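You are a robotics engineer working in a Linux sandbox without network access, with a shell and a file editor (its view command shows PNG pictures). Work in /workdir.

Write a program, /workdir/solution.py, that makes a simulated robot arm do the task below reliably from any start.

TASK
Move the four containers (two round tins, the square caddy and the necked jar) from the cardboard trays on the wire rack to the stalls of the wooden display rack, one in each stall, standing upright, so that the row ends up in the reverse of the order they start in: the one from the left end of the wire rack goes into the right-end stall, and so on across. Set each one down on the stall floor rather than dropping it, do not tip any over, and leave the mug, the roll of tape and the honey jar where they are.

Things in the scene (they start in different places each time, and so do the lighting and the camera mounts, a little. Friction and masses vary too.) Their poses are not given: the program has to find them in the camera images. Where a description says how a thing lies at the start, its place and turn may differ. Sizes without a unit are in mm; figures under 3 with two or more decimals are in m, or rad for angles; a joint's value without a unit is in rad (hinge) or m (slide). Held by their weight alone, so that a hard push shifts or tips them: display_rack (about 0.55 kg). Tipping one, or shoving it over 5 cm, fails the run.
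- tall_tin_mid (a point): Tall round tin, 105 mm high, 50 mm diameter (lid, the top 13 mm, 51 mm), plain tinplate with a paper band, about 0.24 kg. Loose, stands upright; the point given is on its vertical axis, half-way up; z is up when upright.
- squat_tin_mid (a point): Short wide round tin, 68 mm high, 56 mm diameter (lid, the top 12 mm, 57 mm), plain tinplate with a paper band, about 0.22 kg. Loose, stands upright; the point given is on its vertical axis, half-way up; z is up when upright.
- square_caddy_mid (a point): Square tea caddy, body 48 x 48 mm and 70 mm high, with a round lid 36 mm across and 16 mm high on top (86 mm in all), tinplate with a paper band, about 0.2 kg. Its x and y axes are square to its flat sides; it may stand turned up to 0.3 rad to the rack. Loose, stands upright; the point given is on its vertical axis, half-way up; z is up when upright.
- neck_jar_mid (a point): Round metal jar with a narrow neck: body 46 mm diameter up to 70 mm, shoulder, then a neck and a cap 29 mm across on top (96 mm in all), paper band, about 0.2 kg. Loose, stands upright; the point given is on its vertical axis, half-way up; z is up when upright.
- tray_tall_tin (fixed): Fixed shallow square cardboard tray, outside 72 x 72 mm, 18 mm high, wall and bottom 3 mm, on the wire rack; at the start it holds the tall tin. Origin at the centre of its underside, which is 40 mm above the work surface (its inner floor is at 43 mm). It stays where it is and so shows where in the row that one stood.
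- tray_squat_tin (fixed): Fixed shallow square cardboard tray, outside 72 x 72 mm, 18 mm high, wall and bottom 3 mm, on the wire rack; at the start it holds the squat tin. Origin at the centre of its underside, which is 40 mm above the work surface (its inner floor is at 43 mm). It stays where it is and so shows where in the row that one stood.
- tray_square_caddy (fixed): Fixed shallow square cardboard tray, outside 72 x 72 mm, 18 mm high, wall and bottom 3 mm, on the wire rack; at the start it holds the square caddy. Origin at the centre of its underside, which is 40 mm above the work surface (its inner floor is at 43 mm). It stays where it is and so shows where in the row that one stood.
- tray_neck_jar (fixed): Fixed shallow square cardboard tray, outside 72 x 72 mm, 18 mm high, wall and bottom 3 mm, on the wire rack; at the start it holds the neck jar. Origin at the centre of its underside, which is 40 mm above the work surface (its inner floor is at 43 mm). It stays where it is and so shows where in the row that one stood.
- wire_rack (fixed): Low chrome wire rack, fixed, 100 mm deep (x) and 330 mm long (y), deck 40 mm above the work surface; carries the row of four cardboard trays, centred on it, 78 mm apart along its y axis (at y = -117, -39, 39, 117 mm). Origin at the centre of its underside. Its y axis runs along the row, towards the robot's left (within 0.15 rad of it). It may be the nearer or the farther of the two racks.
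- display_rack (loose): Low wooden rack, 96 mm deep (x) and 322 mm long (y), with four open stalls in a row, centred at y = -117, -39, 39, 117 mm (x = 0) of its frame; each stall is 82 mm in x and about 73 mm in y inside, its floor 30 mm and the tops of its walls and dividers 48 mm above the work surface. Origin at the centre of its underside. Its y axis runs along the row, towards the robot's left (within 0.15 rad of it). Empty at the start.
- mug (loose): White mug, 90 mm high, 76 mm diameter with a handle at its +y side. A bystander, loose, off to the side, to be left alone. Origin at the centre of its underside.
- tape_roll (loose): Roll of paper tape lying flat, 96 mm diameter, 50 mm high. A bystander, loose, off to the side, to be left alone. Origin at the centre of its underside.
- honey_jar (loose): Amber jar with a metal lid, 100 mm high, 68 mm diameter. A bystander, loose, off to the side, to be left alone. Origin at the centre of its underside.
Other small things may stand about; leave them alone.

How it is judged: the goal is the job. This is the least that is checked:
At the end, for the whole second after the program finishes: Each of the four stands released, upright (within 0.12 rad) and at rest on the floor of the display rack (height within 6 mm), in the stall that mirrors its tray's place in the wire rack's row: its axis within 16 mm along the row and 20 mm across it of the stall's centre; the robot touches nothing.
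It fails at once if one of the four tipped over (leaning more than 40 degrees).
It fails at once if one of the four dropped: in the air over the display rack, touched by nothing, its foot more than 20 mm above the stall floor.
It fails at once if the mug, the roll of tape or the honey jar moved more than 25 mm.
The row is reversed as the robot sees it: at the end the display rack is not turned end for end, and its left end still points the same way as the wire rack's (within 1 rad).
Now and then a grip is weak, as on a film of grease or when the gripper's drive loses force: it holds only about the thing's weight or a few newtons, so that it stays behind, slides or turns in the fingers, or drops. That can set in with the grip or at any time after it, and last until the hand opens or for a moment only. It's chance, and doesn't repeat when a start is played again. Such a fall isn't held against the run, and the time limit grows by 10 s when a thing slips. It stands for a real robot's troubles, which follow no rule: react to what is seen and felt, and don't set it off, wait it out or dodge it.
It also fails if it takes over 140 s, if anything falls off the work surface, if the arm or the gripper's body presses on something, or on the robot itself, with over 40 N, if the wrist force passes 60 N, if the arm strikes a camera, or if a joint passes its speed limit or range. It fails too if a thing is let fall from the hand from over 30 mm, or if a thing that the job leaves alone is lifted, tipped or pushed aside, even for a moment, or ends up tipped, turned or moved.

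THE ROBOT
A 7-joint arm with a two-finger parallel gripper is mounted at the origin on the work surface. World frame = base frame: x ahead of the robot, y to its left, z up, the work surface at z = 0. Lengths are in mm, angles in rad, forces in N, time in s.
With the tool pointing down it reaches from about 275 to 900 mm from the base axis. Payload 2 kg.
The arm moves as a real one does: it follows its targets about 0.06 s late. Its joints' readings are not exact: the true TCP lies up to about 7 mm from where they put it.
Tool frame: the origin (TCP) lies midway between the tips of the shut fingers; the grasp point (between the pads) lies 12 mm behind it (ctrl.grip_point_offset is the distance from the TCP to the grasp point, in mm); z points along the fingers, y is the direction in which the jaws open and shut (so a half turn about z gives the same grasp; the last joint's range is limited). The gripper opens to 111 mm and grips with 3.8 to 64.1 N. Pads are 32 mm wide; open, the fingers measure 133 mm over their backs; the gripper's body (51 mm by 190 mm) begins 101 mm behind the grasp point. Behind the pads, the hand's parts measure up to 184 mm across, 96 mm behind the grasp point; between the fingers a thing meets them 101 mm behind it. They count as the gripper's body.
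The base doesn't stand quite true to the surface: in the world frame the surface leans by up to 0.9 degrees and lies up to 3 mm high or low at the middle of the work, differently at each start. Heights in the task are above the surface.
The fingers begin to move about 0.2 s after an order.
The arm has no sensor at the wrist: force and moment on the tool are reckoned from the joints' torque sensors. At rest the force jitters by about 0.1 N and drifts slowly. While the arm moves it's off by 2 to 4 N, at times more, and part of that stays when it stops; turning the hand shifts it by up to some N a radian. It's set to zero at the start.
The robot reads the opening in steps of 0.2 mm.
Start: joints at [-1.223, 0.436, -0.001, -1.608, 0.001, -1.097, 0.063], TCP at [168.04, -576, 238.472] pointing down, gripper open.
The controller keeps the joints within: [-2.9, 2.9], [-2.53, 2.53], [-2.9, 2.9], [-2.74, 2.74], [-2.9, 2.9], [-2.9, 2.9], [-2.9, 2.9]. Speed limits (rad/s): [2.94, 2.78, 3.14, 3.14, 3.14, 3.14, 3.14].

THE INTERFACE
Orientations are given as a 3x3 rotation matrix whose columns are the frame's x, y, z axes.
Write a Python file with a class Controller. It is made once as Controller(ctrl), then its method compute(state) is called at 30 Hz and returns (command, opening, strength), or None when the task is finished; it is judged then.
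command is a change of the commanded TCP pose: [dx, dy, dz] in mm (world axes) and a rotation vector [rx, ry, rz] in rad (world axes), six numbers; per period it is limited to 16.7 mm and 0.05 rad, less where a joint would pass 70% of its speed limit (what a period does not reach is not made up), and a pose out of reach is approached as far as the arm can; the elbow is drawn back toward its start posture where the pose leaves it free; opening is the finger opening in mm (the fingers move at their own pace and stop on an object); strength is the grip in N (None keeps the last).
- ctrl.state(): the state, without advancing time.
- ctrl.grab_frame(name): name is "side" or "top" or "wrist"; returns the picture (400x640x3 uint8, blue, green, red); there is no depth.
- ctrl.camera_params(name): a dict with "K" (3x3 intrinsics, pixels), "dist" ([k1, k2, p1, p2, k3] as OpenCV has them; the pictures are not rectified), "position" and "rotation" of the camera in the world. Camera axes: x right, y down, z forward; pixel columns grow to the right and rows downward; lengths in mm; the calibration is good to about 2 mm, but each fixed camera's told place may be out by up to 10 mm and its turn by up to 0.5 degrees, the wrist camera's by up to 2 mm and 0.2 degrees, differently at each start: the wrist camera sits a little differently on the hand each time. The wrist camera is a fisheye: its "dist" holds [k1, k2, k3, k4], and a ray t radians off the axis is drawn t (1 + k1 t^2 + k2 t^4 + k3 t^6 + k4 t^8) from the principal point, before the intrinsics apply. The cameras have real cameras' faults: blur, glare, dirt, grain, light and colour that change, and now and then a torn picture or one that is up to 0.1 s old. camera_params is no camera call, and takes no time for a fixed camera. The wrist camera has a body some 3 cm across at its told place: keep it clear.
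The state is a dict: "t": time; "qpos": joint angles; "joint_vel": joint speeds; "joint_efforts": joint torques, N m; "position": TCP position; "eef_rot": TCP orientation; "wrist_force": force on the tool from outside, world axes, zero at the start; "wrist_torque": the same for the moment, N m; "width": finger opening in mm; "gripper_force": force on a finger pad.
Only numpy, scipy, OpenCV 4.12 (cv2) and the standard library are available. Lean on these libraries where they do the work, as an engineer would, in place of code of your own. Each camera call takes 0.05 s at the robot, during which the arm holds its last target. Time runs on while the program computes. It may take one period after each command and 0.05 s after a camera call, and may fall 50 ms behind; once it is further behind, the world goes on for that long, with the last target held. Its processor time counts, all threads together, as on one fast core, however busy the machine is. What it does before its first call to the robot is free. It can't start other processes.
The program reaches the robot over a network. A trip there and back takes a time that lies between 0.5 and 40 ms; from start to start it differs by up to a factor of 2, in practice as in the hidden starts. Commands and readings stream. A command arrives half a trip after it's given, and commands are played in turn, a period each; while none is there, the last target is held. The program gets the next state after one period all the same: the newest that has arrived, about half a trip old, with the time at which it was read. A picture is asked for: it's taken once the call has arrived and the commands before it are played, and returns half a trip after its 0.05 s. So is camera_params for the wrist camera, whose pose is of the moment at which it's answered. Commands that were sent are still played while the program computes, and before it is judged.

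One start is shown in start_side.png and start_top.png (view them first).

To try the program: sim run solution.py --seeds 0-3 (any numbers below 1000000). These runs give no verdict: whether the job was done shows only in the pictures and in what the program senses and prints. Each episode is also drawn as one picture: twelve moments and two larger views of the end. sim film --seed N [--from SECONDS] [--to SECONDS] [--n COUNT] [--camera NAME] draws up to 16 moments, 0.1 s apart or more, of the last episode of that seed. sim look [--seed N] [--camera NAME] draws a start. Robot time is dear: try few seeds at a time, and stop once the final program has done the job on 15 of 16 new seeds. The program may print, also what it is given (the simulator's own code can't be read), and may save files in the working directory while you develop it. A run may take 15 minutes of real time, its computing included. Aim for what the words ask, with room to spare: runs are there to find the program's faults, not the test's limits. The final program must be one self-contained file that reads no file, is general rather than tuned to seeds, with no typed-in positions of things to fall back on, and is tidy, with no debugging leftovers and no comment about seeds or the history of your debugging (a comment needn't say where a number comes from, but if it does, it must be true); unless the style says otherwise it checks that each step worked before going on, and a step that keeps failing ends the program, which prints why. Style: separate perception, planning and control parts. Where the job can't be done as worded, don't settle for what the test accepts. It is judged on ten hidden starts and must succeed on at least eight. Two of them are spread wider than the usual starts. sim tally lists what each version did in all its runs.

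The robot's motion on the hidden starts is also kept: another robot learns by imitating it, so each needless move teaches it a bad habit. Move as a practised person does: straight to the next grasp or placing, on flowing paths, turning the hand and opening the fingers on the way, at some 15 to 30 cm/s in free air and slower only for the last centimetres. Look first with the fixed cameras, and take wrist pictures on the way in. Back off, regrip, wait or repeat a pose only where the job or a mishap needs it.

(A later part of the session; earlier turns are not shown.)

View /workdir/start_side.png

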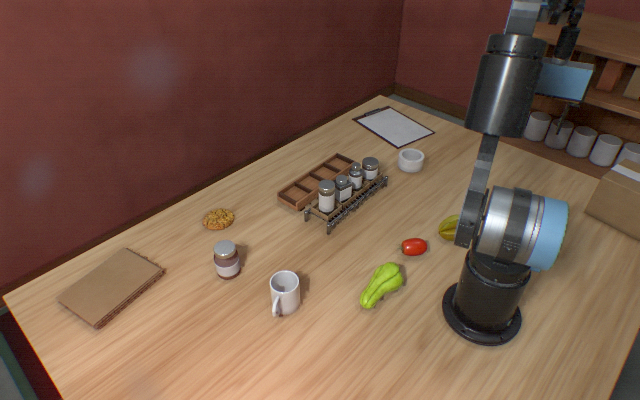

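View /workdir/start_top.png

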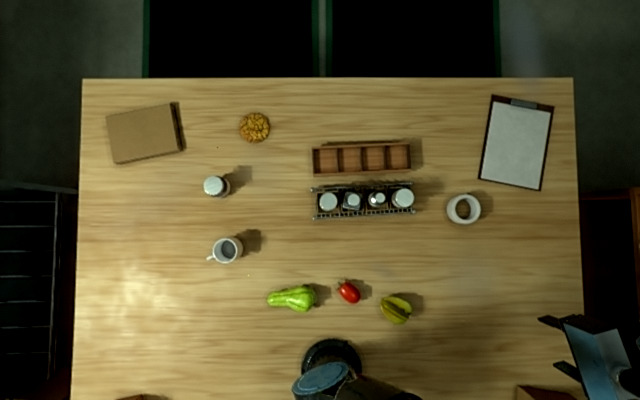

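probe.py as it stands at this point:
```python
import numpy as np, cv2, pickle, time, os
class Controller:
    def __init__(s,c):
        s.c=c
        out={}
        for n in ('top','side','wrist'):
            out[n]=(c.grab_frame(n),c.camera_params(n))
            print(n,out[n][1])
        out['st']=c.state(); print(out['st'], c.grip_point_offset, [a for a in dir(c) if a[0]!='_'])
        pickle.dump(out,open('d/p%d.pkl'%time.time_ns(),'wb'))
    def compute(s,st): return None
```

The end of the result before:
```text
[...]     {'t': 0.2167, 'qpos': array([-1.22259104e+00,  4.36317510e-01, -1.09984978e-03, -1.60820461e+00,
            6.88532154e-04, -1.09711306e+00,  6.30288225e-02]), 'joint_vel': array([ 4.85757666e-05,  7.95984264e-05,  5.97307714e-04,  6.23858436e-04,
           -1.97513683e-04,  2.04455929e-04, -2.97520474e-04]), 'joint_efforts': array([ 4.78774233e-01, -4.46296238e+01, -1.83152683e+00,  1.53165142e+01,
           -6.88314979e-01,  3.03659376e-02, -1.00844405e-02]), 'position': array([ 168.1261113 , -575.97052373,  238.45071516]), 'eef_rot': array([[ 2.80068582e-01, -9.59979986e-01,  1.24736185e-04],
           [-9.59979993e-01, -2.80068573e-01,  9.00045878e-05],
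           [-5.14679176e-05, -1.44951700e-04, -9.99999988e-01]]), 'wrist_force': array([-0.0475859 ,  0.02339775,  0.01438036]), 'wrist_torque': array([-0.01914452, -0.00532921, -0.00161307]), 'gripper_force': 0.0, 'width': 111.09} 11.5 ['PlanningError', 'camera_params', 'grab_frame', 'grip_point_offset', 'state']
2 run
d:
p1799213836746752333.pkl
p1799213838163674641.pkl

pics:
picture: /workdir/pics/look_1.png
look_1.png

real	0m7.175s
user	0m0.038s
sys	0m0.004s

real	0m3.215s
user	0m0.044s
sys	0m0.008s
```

```bash
cd /workdir; sed -i 's/            print(n,out.*//; s/; print(out.*//' probe.py; sim run probe.py --seeds 2-23 | grep -v peaks | head -5; cat > v.py <<'E'
import pickle,glob,cv2,numpy as np
F=sorted(glob.glob('d/p*.pkl'))
D=[pickle.load(open(f,'rb')) for f in F]
for k in range(2):
    T=[d['top'][0][40:340,120:520] for d in D[k*12:k*12+12]]
    cv2.imwrite(f'pics/t{k}.png',cv2.resize(np.vstack([np.hstack(T[i*4:i*4+4]) for i in range(3)]),None,fx=1.2,fy=1.2,interpolation=cv2.INTER_CUBIC))
T=[d['side'][0][80:330,150:500] for d in D[:12]]
cv2.imwrite(f'pics/s.png',cv2.resize(np.vstack([np.hstack(T[i*4:i*4+4]) for i in range(3)]),None,fx=1.4,fy=1.4,interpolation=cv2.INTER_CUBIC))
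cv2.imwrite('pics/w.png',D[0]['wrist'][0])
E
python3 v.py
```

View /workdir/pics/t0.png

View /workdir/pics/t1.png

View /workdir/pics/s.png

View /workdir/pics/w.png

```text
seed 2: ran (1.57 s)
seed 3: ran (1.53 s)
seed 4: ran (1.53 s)
seed 5: ran (1.53 s)
seed 6: ran (1.52 s)
```

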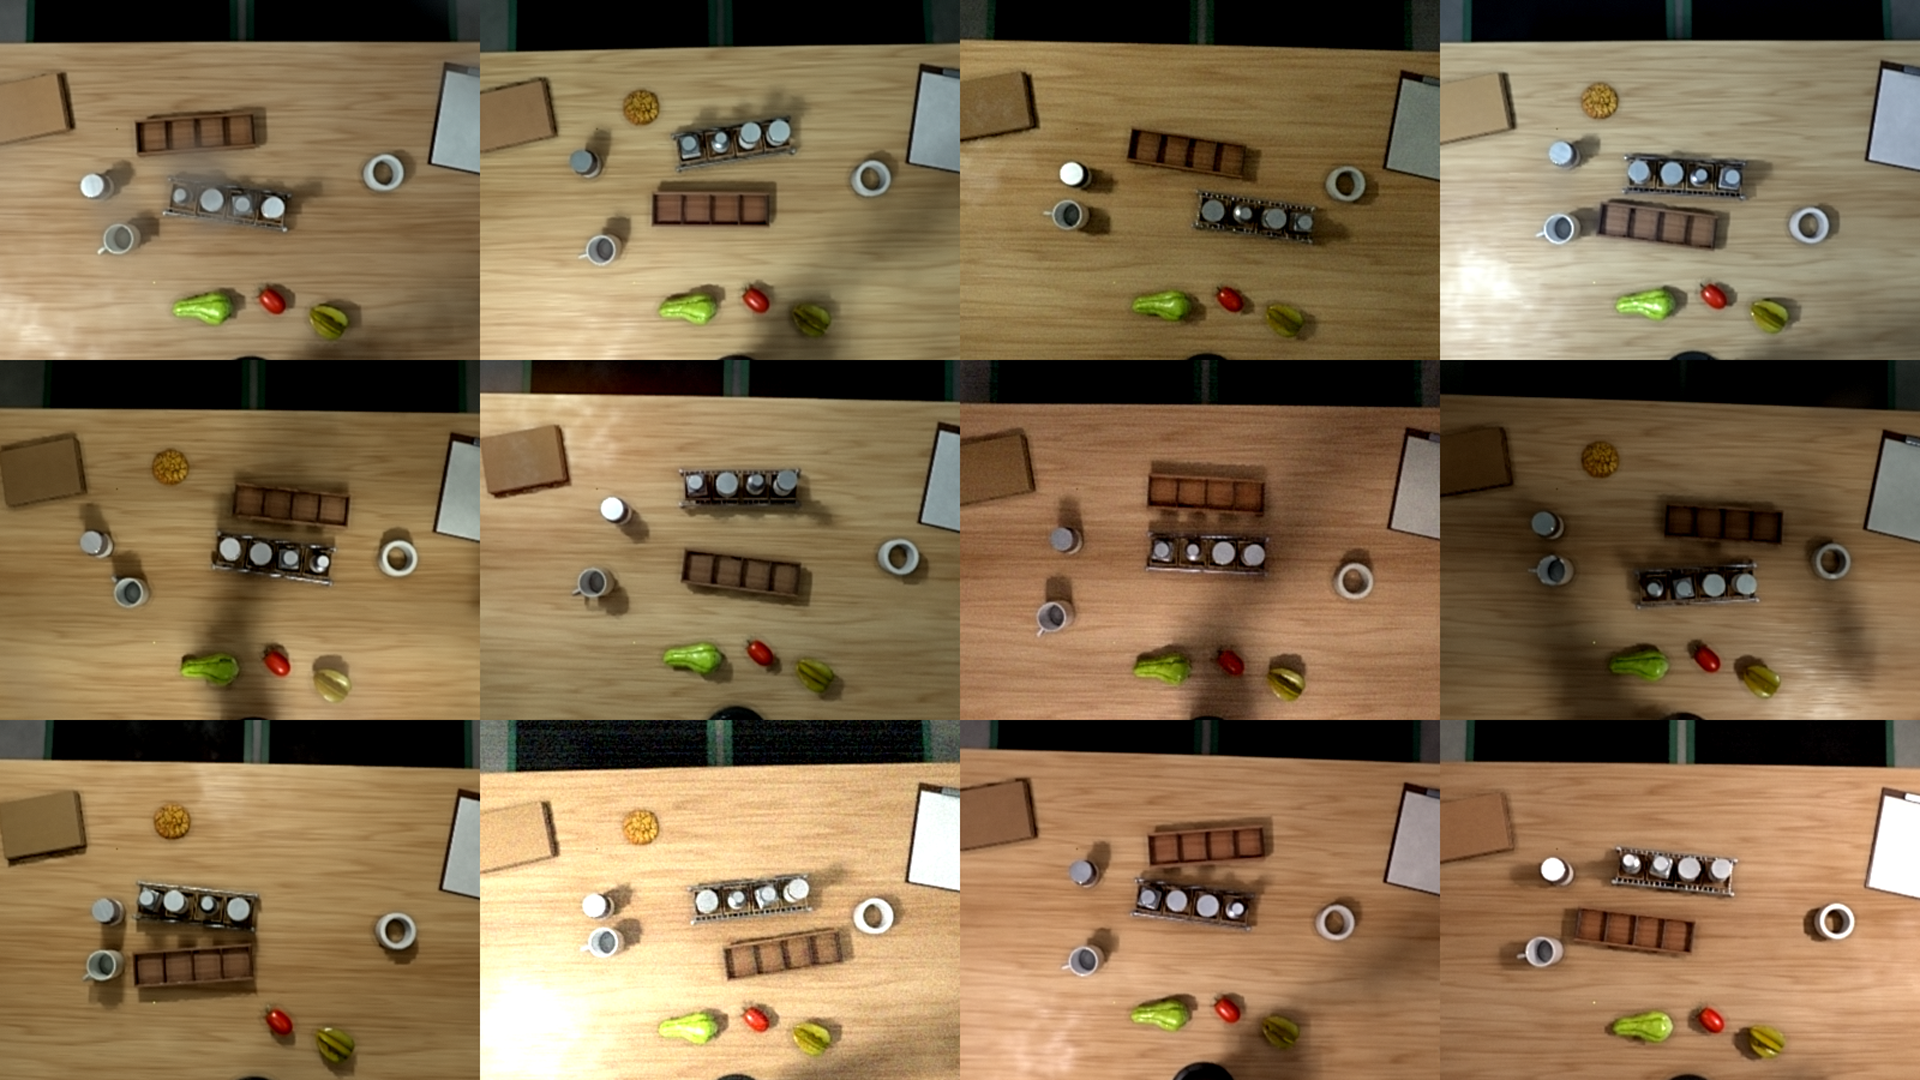

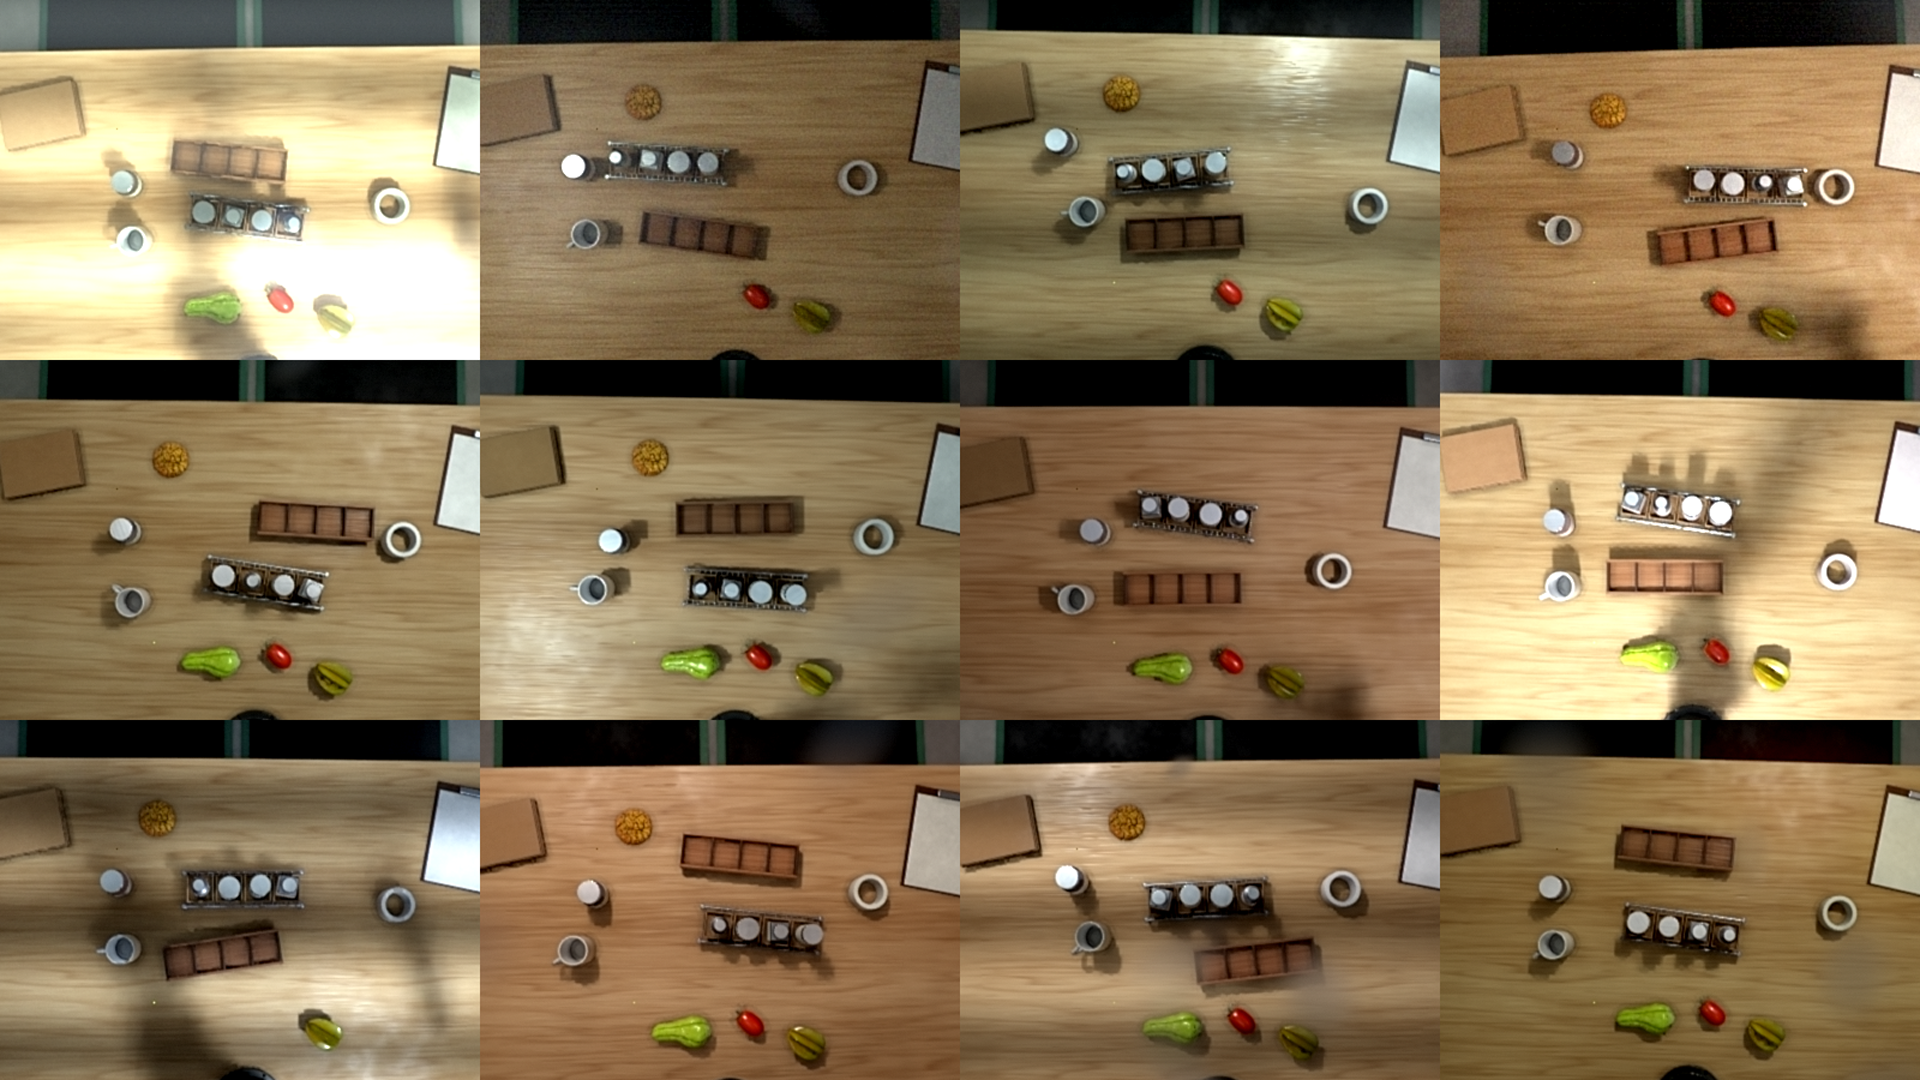

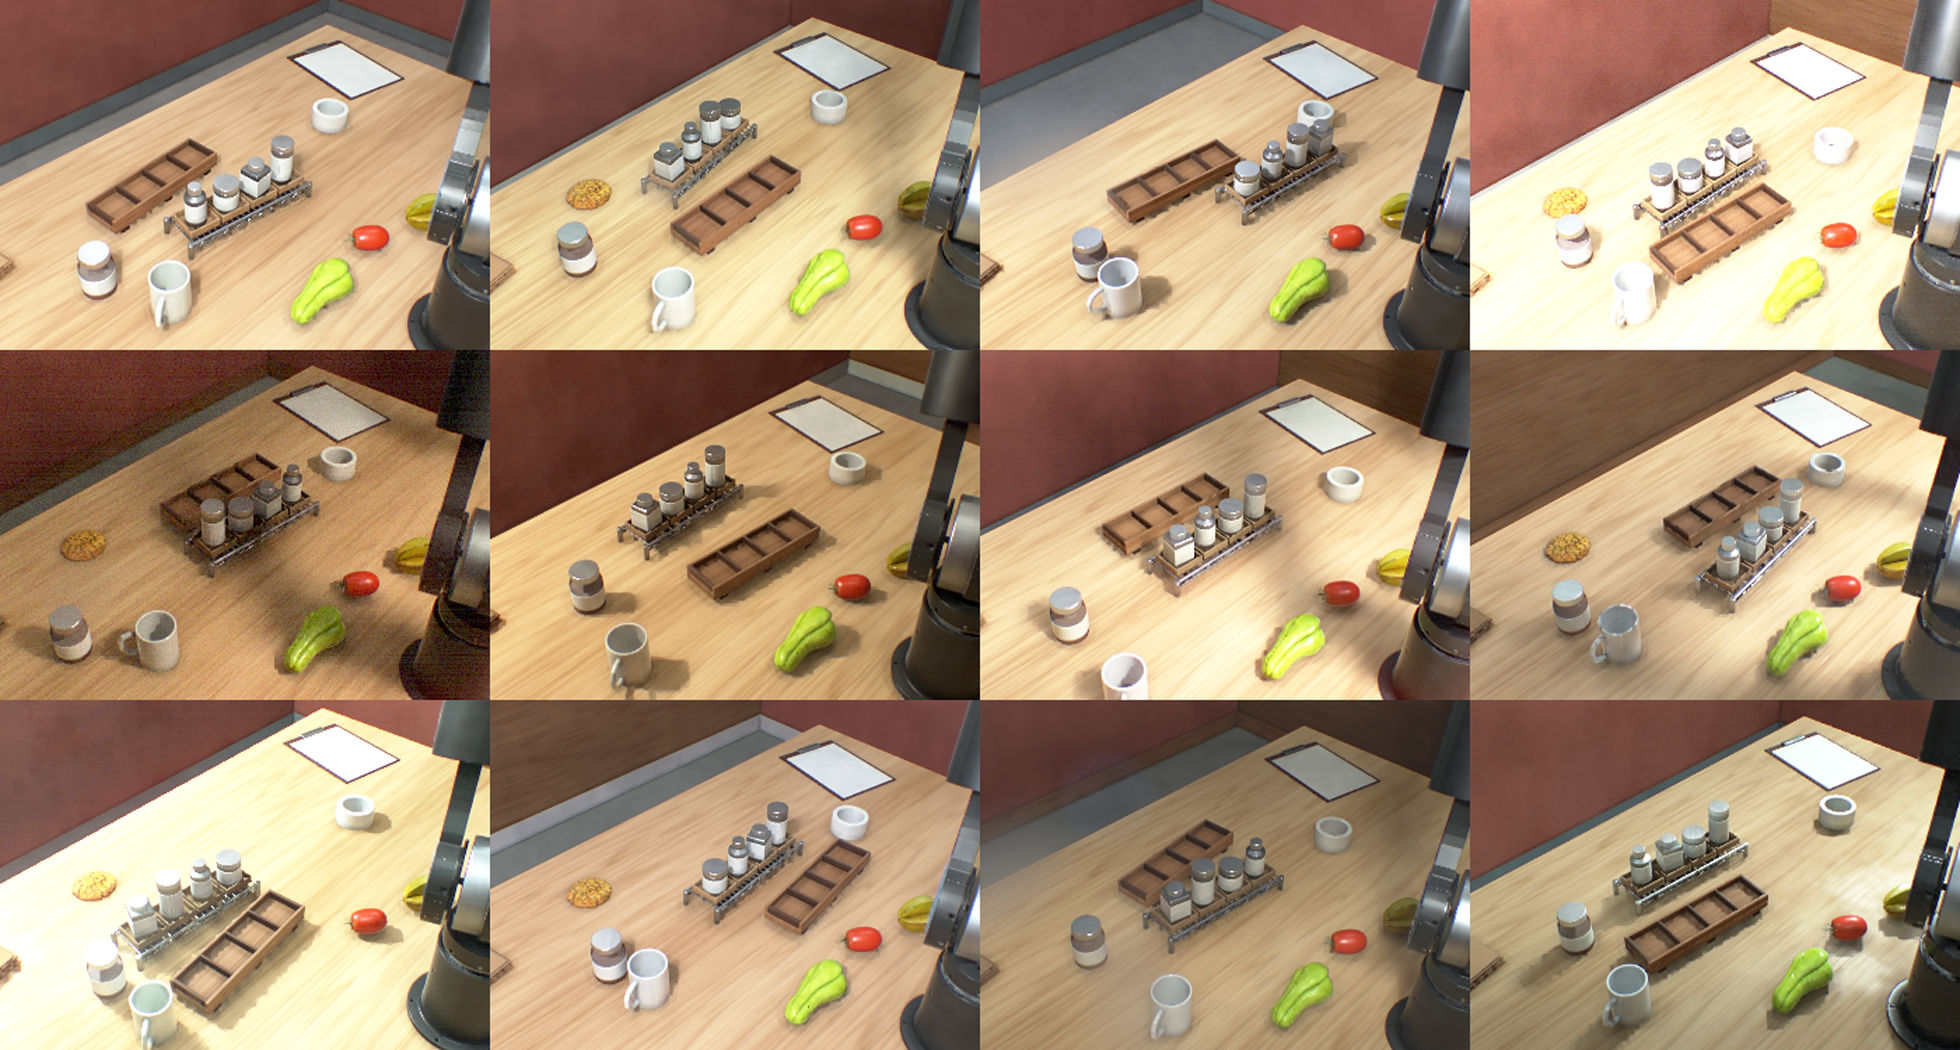

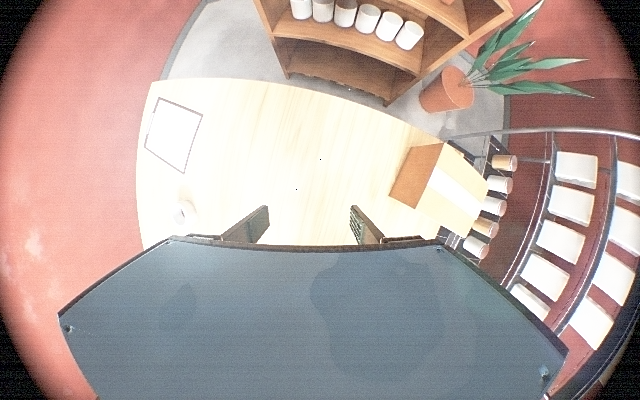

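```bash
cd /workdir; cat > per.py <<'E'
import itertools
import cv2
import numpy as np
from scipy.ndimage import map_coordinates
from scipy.optimize import least_squares
from scipy.spatial.transform import Rotation
cv2.setNumThreads(1)
SLOTS = np.array([-117.0, -39.0, 39.0, 117.0])
def turn(a):
    c,s=np.cos(a),np.sin(a)
    return np.array([[c,-s],[s,c]])
class View:
    def __init__(self, image, params, fisheye=False):
        self.image=image; self.K=np.array(params['K']); self.dist=np.array(params['dist'])
        self.position=np.array(params['position']); self.rotation=np.array(params['rotation']); self.fisheye=fisheye
    def project(self, points):
        c=(points-self.position)@self.rotation
        r=np.hypot(c[...,0],c[...,1])+1e-9
        k=self.dist
        if self.fisheye:
            t=np.arctan2(r,c[...,2]); q=t*t
            rho=t*(1+q*(k[0]+q*(k[1]+q*(k[2]+q*k[3]))))
        else:
            t=r/c[...,2]; q=t*t
            rho=t*(1+q*(k[0]+q*(k[1]+q*k[4])))
        return c[...,:2]*(rho/r)[...,None]*np.diag(self.K)[:2]+self.K[:2,2]
    def plan(self,xs,ys,z):
        X,Y=np.meshgrid(xs,ys,indexing='ij')
        uv=self.project(np.stack([X,Y,np.full_like(X,z)],-1)).astype(np.float32)
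        return cv2.remap(self.image,uv,None,cv2.INTER_LINEAR,borderMode=cv2.BORDER_REPLICATE)
STEP=4.0
XS=np.arange(200,900,STEP); YS=np.arange(-500,500,STEP)
def chans(im):
    b,g,r=cv2.split(np.log(cv2.GaussianBlur(im.astype(np.float32),(0,0),0.6)+12))
    return (b+g+r)/3, r-g, r-b
def match(channels, paint):
    gx,gy=np.meshgrid(np.arange(-24,25)*STEP,np.arange(-50,51)*STEP,indexing='ij')
    best=(-9,)
    for a in np.arange(-0.28,0.281,0.04):
        u,v=gx*np.cos(a)+gy*np.sin(a),-gx*np.sin(a)+gy*np.cos(a)
        s=sum(cv2.matchTemplate(c,cv2.GaussianBlur(t.astype(np.float32),(0,0),0.8),cv2.TM_CCOEFF_NORMED) for c,t in zip(channels,paint(u,v)))/len(channels)
        i,j=np.unravel_index(s.argmax(),s.shape)
        if s[i,j]>best[0]: best=(s[i,j],np.array([XS[i+24],YS[j+50],a]),s,i,j)
    s=best[2].copy();i,j=best[3:]; s[max(0,i-15):i+15,max(0,j-8):j+8]=-1
    return best[0],best[1],s.max()
def paint_display(u,v):
    body=(abs(u)<48)&(abs(v)<161)
    floor=(abs(u)<39)&(abs(v[...,None]-SLOTS).min(-1)<33)
    return -1.0*body+0.4*floor, 1.0*body
def paint_wire(u,v):
    body=(abs(u)<45)&(abs(v)<160)
    lid=np.hypot(u,abs(v[...,None]-SLOTS).min(-1))<23
    return -1.0*body+1.5*lid, -0.5*body-0.7*lid
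def coarse(top):
    l,rg,rb=chans(top.plan(XS,YS,45.)); d=match((l,rg),paint_display)
    l,rg,rb=chans(top.plan(XS,YS,115.)); w=match((l,rb),paint_wire)
    return d,w
E
cat > v.py <<'E'
import pickle,glob,time
from per import *
np.set_printoptions(precision=2,suppress=True)
D=[pickle.load(open(f,'rb')) for f in sorted(glob.glob('d/p*.pkl'))]
T=[]
for d in D:
    v=View(*d['top']); t=time.process_time(); a,b=coarse(v); print('%.2f %s %.2f | %.2f %s %.2f'%(*a,*b),time.process_time()-t)
    for p,z in((a[1],48),(b[1],115)):
        X,Y=np.meshgrid(np.arange(70,-70,-1.),np.arange(190,-190,-1.),indexing='ij')
        P=np.stack([X,Y],-1)@turn(p[2]).T+p[:2]
        T.append(cv2.remap(v.image,v.project(np.dstack([P,X*0+z])).astype('f4'),None,cv2.INTER_CUBIC))
cv2.imwrite('pics/a.png',np.vstack([np.hstack(T[i:i+4]) for i in range(0,48,4)]))
E
python3 v.py
```

View /workdir/pics/a.png

```text
0.79 [720.   144.     0.04] 0.66 | 0.68 [524.    56.    -0.16] 0.57 0.08019905699999996
0.79 [500.    68.    -0.04] 0.64 | 0.72 [672.     4.     0.16] 0.52 0.07546967299999996
0.81 [660.    60.    -0.12] 0.70 | 0.73 [ 488.   -120.     -0.12] 0.57 0.08994256600000017
0.73 [452.    88.    -0.16] 0.63 | 0.70 [576.    16.    -0.08] 0.54 0.09468201399999998
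0.69 [684.   -88.    -0.08] 0.56 | 0.62 [532.   -44.    -0.12] 0.47 0.08176067199999992
0.75 [468.   -12.    -0.12] 0.61 | 0.62 [700.   0.   0.] 0.48 0.07975731100000005
0.69 [712.     8.    -0.08] 0.52 | 0.62 [548.     4.    -0.04] 0.46 0.08587301300000005
0.84 [ 628.   -100.     -0.04] 0.69 | 0.62 [460.   -32.     0.08] 0.50 0.08750278499999986
0.55 [388.   168.     0.08] 0.45 | 0.55 [552.   172.    -0.12] 0.43 0.08879865400000009
0.80 [ 444.   -136.      0.12] 0.64 | 0.74 [592.   -44.     0.08] 0.56 0.08029669499999992
0.76 [712.     8.     0.08] 0.58 | 0.67 [544.    44.    -0.12] 0.50 0.07749788899999999
0.81 [492.   164.    -0.12] 0.68 | 0.59 [656.    44.    -0.08] 0.47 0.07732023199999993
0.55 [628.    80.    -0.08] 0.44 | 0.59 [472.    28.    -0.12] 0.44 0.07851446699999975
0.79 [432.    92.    -0.16] 0.73 | 0.68 [628.   188.    -0.08] 0.58 0.09176032600000017
0.85 [404.    76.     0.08] 0.69 | 0.60 [576.   112.     0.12] 0.46 0.0860298450000001
0.78 [420.   -52.     0.08] 0.66 | 0.60 [ 568.   -136.     -0.08] 0.51 0.08038106600000017
0.69 [ 616.   -148.     -0.08] 0.61 | 0.61 [452.   -20.    -0.12] 0.45 0.078306392
0.85 [620.  16.   0.] 0.69 | 0.72 [428.   -12.    -0.04] 0.58 0.0777076590000001
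0.76 [456.  84.   0.] 0.68 | 0.68 [656.    44.    -0.12] 0.52 0.08379021799999986
0.61 [468.    92.     0.04] 0.48 | 0.59 [640.    60.    -0.12] 0.42 0.08194718300000003
0.65 [424.   64.    0.2] 0.51 | 0.68 [592.   4.   0.] 0.51 0.08110458799999964
0.70 [712.   -32.    -0.12] 0.53 | 0.64 [512.   -80.    -0.12] 0.48 0.07670547099999991
0.62 [ 404.   -104.      0.12] 0.54 | 0.55 [572.  32.   0.] 0.42 0.08660806899999995
0.68 [700.    48.    -0.12] 0.55 | 0.59 [480.    24.    -0.12] 0.47 0.0947689180000002
```

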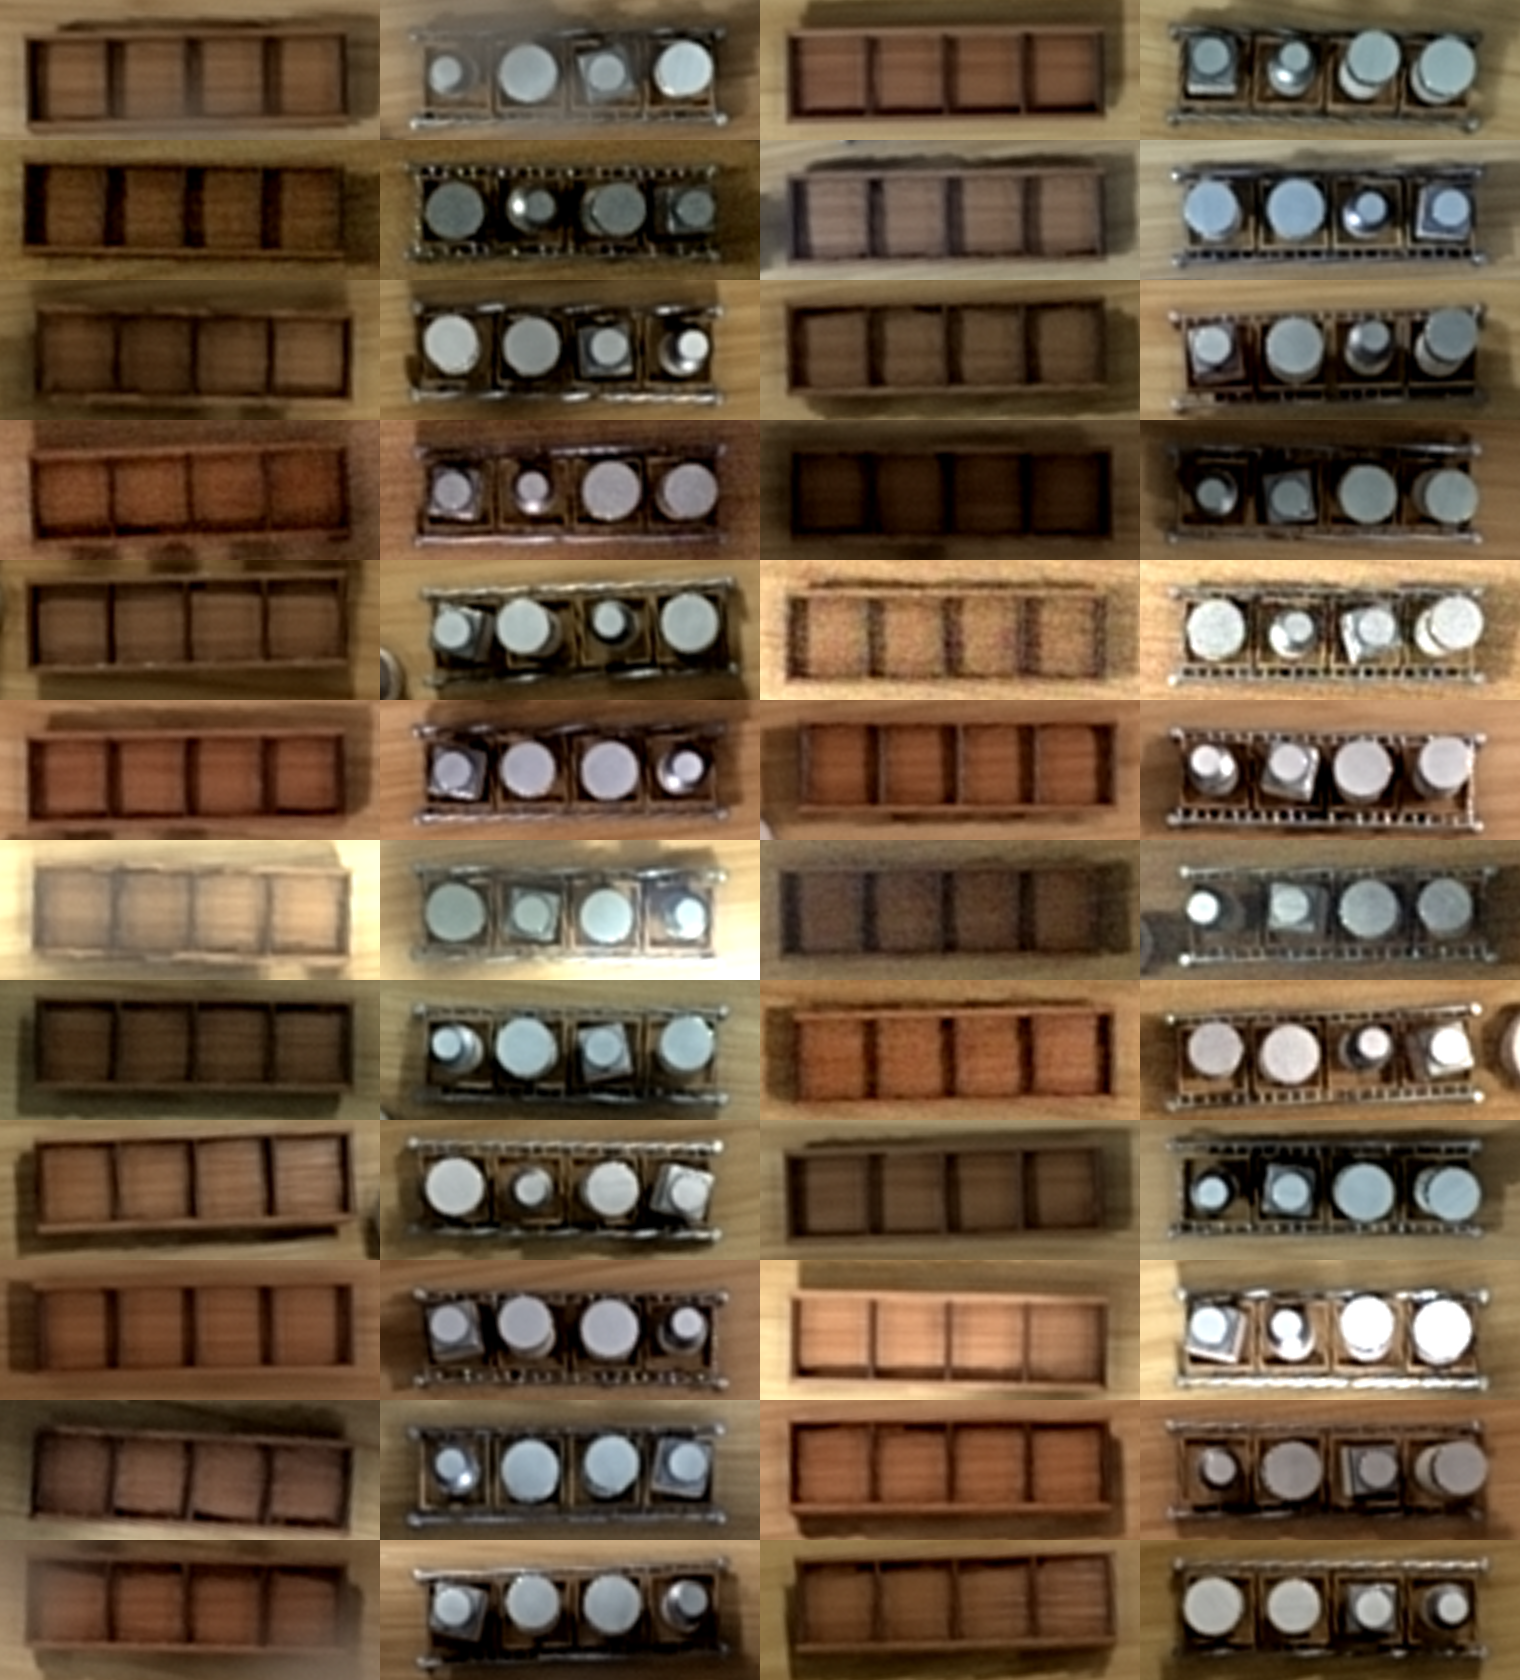

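```bash
cd /workdir; mkdir -p e; cat per.py > probe2.py; cat >> probe2.py <<'E'
import pickle,time
def hand(yaw):
    c,s=np.cos(yaw),np.sin(yaw)
    return np.array([[c,s,0],[s,-c,0],[0,0,-1.]])
class Controller:
    def __init__(s,c):
        s.c=c; s.out={n:(c.grab_frame(n),c.camera_params(n)) for n in('top','side')}; s.out['w']=[];s.out['log']=[]
        s.d,s.w=[r[1] for r in coarse(View(*s.out['top']))]
        st=c.state(); s.p=st['position'].copy(); s.yaw=np.arctan2(st['eef_rot'][1,0],st['eef_rot'][0,0]); s.g=s.run(); s.o=111
    def go(s,p,yaw,T):
        p0,y0=s.p.copy(),s.yaw; n=int(T*30)
        for i in range(1,n+1):
            u=i/n;u=u*u*(3-2*u); q=p0+(np.array(p)-p0)*u;y=y0+(yaw-y0)*u
            cmd=np.r_[q-s.p,0,0,y-s.yaw]; s.p,s.yaw=q,y
            yield cmd,s.o,30
        for i in range(6): yield np.zeros(6),s.o,30
        s.out['w'].append((s.c.grab_frame('wrist'),s.c.camera_params('wrist'),s.st,s.c.grab_frame('side')))
        print(s.p.round(1),(s.st['position']-s.p).round(1),s.st['qpos'].round(2),s.st['wrist_force'].round(1),s.st['width'],s.st['gripper_force'])
    def run(s):
        at=lambda r,v,z:np.r_[r[:2]+turn(r[2])@[0,v],z]
        y=s.w[2]-np.pi/2
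        yield from s.go(at(s.w,0,230),y,3)
        yield from s.go(at(s.w,117,180),y,1)
        s.o=85
        yield from s.go(at(s.w,117,130),y,1)
        yield from s.go(at(s.w,117,80),y,1)
        s.o=0
        yield from s.go(at(s.w,117,80),y,1)
        yield from s.go(at(s.w,117,200),y,1)
        y=s.d[2]-np.pi/2
        yield from s.go(at(s.d,-117,200),y,1.5)
        yield from s.go(at(s.d,-117,110),y,1)
        yield from s.go(at(s.d,-117,95),y,1)
        pickle.dump(s.out,open('e/p%d.pkl'%time.time_ns(),'wb'))
    def compute(s,st):
        s.st=st; s.out['log'].append((st,s.p.copy())); return next(s.g,None)
E
sim run probe2.py --seeds 0-1; cat > v2.py <<'E'
import pickle,glob,cv2,numpy as np
for k,f in enumerate(sorted(glob.glob('e/p*.pkl'))):
    d=pickle.load(open(f,'rb'))
    T=[cv2.resize(w[0][40:290,120:520],None,fx=1.6,fy=1.6,interpolation=cv2.INTER_CUBIC) for w in d['w']]
    cv2.imwrite(f'pics/w{k}.png',np.vstack([np.hstack(T[i:i+3]) for i in (0,3,6)]))
E
python3 v2.py; ls pics
```

View /workdir/pics/w0.png

View /workdir/pics/w1.png

```text
seed 0: ran (16.09 s)
  peaks (forces smoothed over 0.04 s; joint_speed as a share of its limit): {'wrist_N': 14.02, 'joint_speed': 0.35}
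  printed:
    [524.  56. 230.] [-0.3 -1.5  0.6] [ 0.05  0.29  0.16 -1.84 -0.05 -1.01  1.96] [ 1.5 -0.9 -0.8] 111.09 0.0
    [542.6 171.5 180. ] [ 0.2 -1.4 -0. ] [ 0.28  0.42  0.12 -1.79 -0.06 -0.94  2.16] [ 0.3 -0.6 -0.4] 111.09 0.0
    [542.6 171.5 130. ] [-0.7 -0.7 -0.1] [ 0.33  0.49  0.06 -1.82 -0.04 -0.83  2.14] [1.9 0.1 0.2] 85.05 0.0
    [542.6 171.5  80. ] [-0.6 -0.7 -0.2] [ 0.35  0.57  0.03 -1.85 -0.02 -0.73  2.12] [1.7 0.3 0.6] 85.05 0.0
    [542.6 171.5  80. ] [-2.5 -0.6  0.7] [ 0.37  0.57  0.01 -1.84 -0.   -0.73  2.11] [-3.8  0.4  7.8] 45.36000000000001 29.997970155787073
    [542.6 171.5 200. ] [ 0.6 -0.2  1.1] [ 0.38  0.42 -0.01 -1.73  0.   -0.98  2.1 ] [ 1.4 -1.  -2.6] 45.36000000000001 29.98892911746225
    [724.7  27.1 200. ] [ 0.1 -0.9 -0.3] [ 0.04  0.67  0.09 -1.3  -0.06 -1.18  1.66] [ 1.6  0.2 -3.7] 45.36000000000001 29.989137950205986
    [724.7  27.1 110. ] [-0.3 -0.6 -0.6] [ 0.05  0.75  0.07 -1.38 -0.06 -1.01  1.66] [ 0.7 -0.4 -1.5] 45.36000000000001 29.989116106044094
    [724.7  27.1  95. ] [-0.  -0.5  0.2] [ 0.05  0.77  0.07 -1.39 -0.06 -0.98  1.66] [-0.1 -0.4 -1.2] 45.36000000000001 29.988757471937788
seed 1: ran (16.17 s)
  peaks (forces smoothed over 0.04 s; joint_speed as a share of its limit): {'wrist_N': 14.9, 'joint_speed': 0.27}
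  printed:
    [672.   4. 230.] [-0.5 -1.   0. ] [-0.04  0.54  0.16 -1.45 -0.09 -1.16  1.55] [-0.9  1.4 -0.1] 111.09 0.0
    [653.4 119.5 180. ] [-0.6 -0.7 -0.5] [ 0.16  0.57  0.12 -1.52 -0.07 -1.05  1.71] [-0.5  0.2 -0.2] 111.09 0.0
    [653.4 119.5 130. ] [-0.6 -0.1 -0.5] [ 0.19  0.63  0.08 -1.56 -0.06 -0.95  1.7 ] [-0.7  0.3  1.8] 85.05 0.0
    [653.4 119.5  80. ] [-0.3 -0.1 -0.4] [ 0.2   0.69  0.06 -1.59 -0.05 -0.86  1.69] [ 0.5 -0.   2. ] 85.05 0.5023367330431938
    [653.4 119.5  80. ] [6.3 1.  2. ] [ 0.21  0.69  0.05 -1.58 -0.04 -0.85  1.68] [11.6 -0.1 -3.7] 48.09 30.009983773707063
    [653.4 119.5 200. ] [0.1 0.1 0.5] [ 0.21  0.57  0.05 -1.48 -0.03 -1.09  1.67] [-0.7 -0.1 -4.6] 48.09 29.71873055153992
    [495.3 -48.9 200. ] [-0.2 -0.6  0.2] [ 0.06  0.33 -0.1  -1.89  0.04 -0.92  1.55] [ 0.   0.1 -3.2] 48.09 29.71902547054924
    [495.3 -48.9 110. ] [-0.4 -0.1 -0.5] [ 0.04  0.45 -0.09 -1.98  0.06 -0.71  1.53] [-1.  -0.1 -0.8] 48.09 29.71936226458638
    [495.3 -48.9  95. ] [-0.1 -0.  -0.1] [ 0.04  0.48 -0.08 -1.99  0.06 -0.68  1.53] [-1.2  1.  -1.6] 48.09 29.719326640843065
seed 0 drawn, picture: /workdir/pics/film_26_0.png
seed 1 drawn, picture: /workdir/pics/film_26_1.png
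2 run
a.png
film_26_0.png
film_26_1.png
look_1.png
s.png
t0.png
t1.png
w.png
w0.png
w1.png
```

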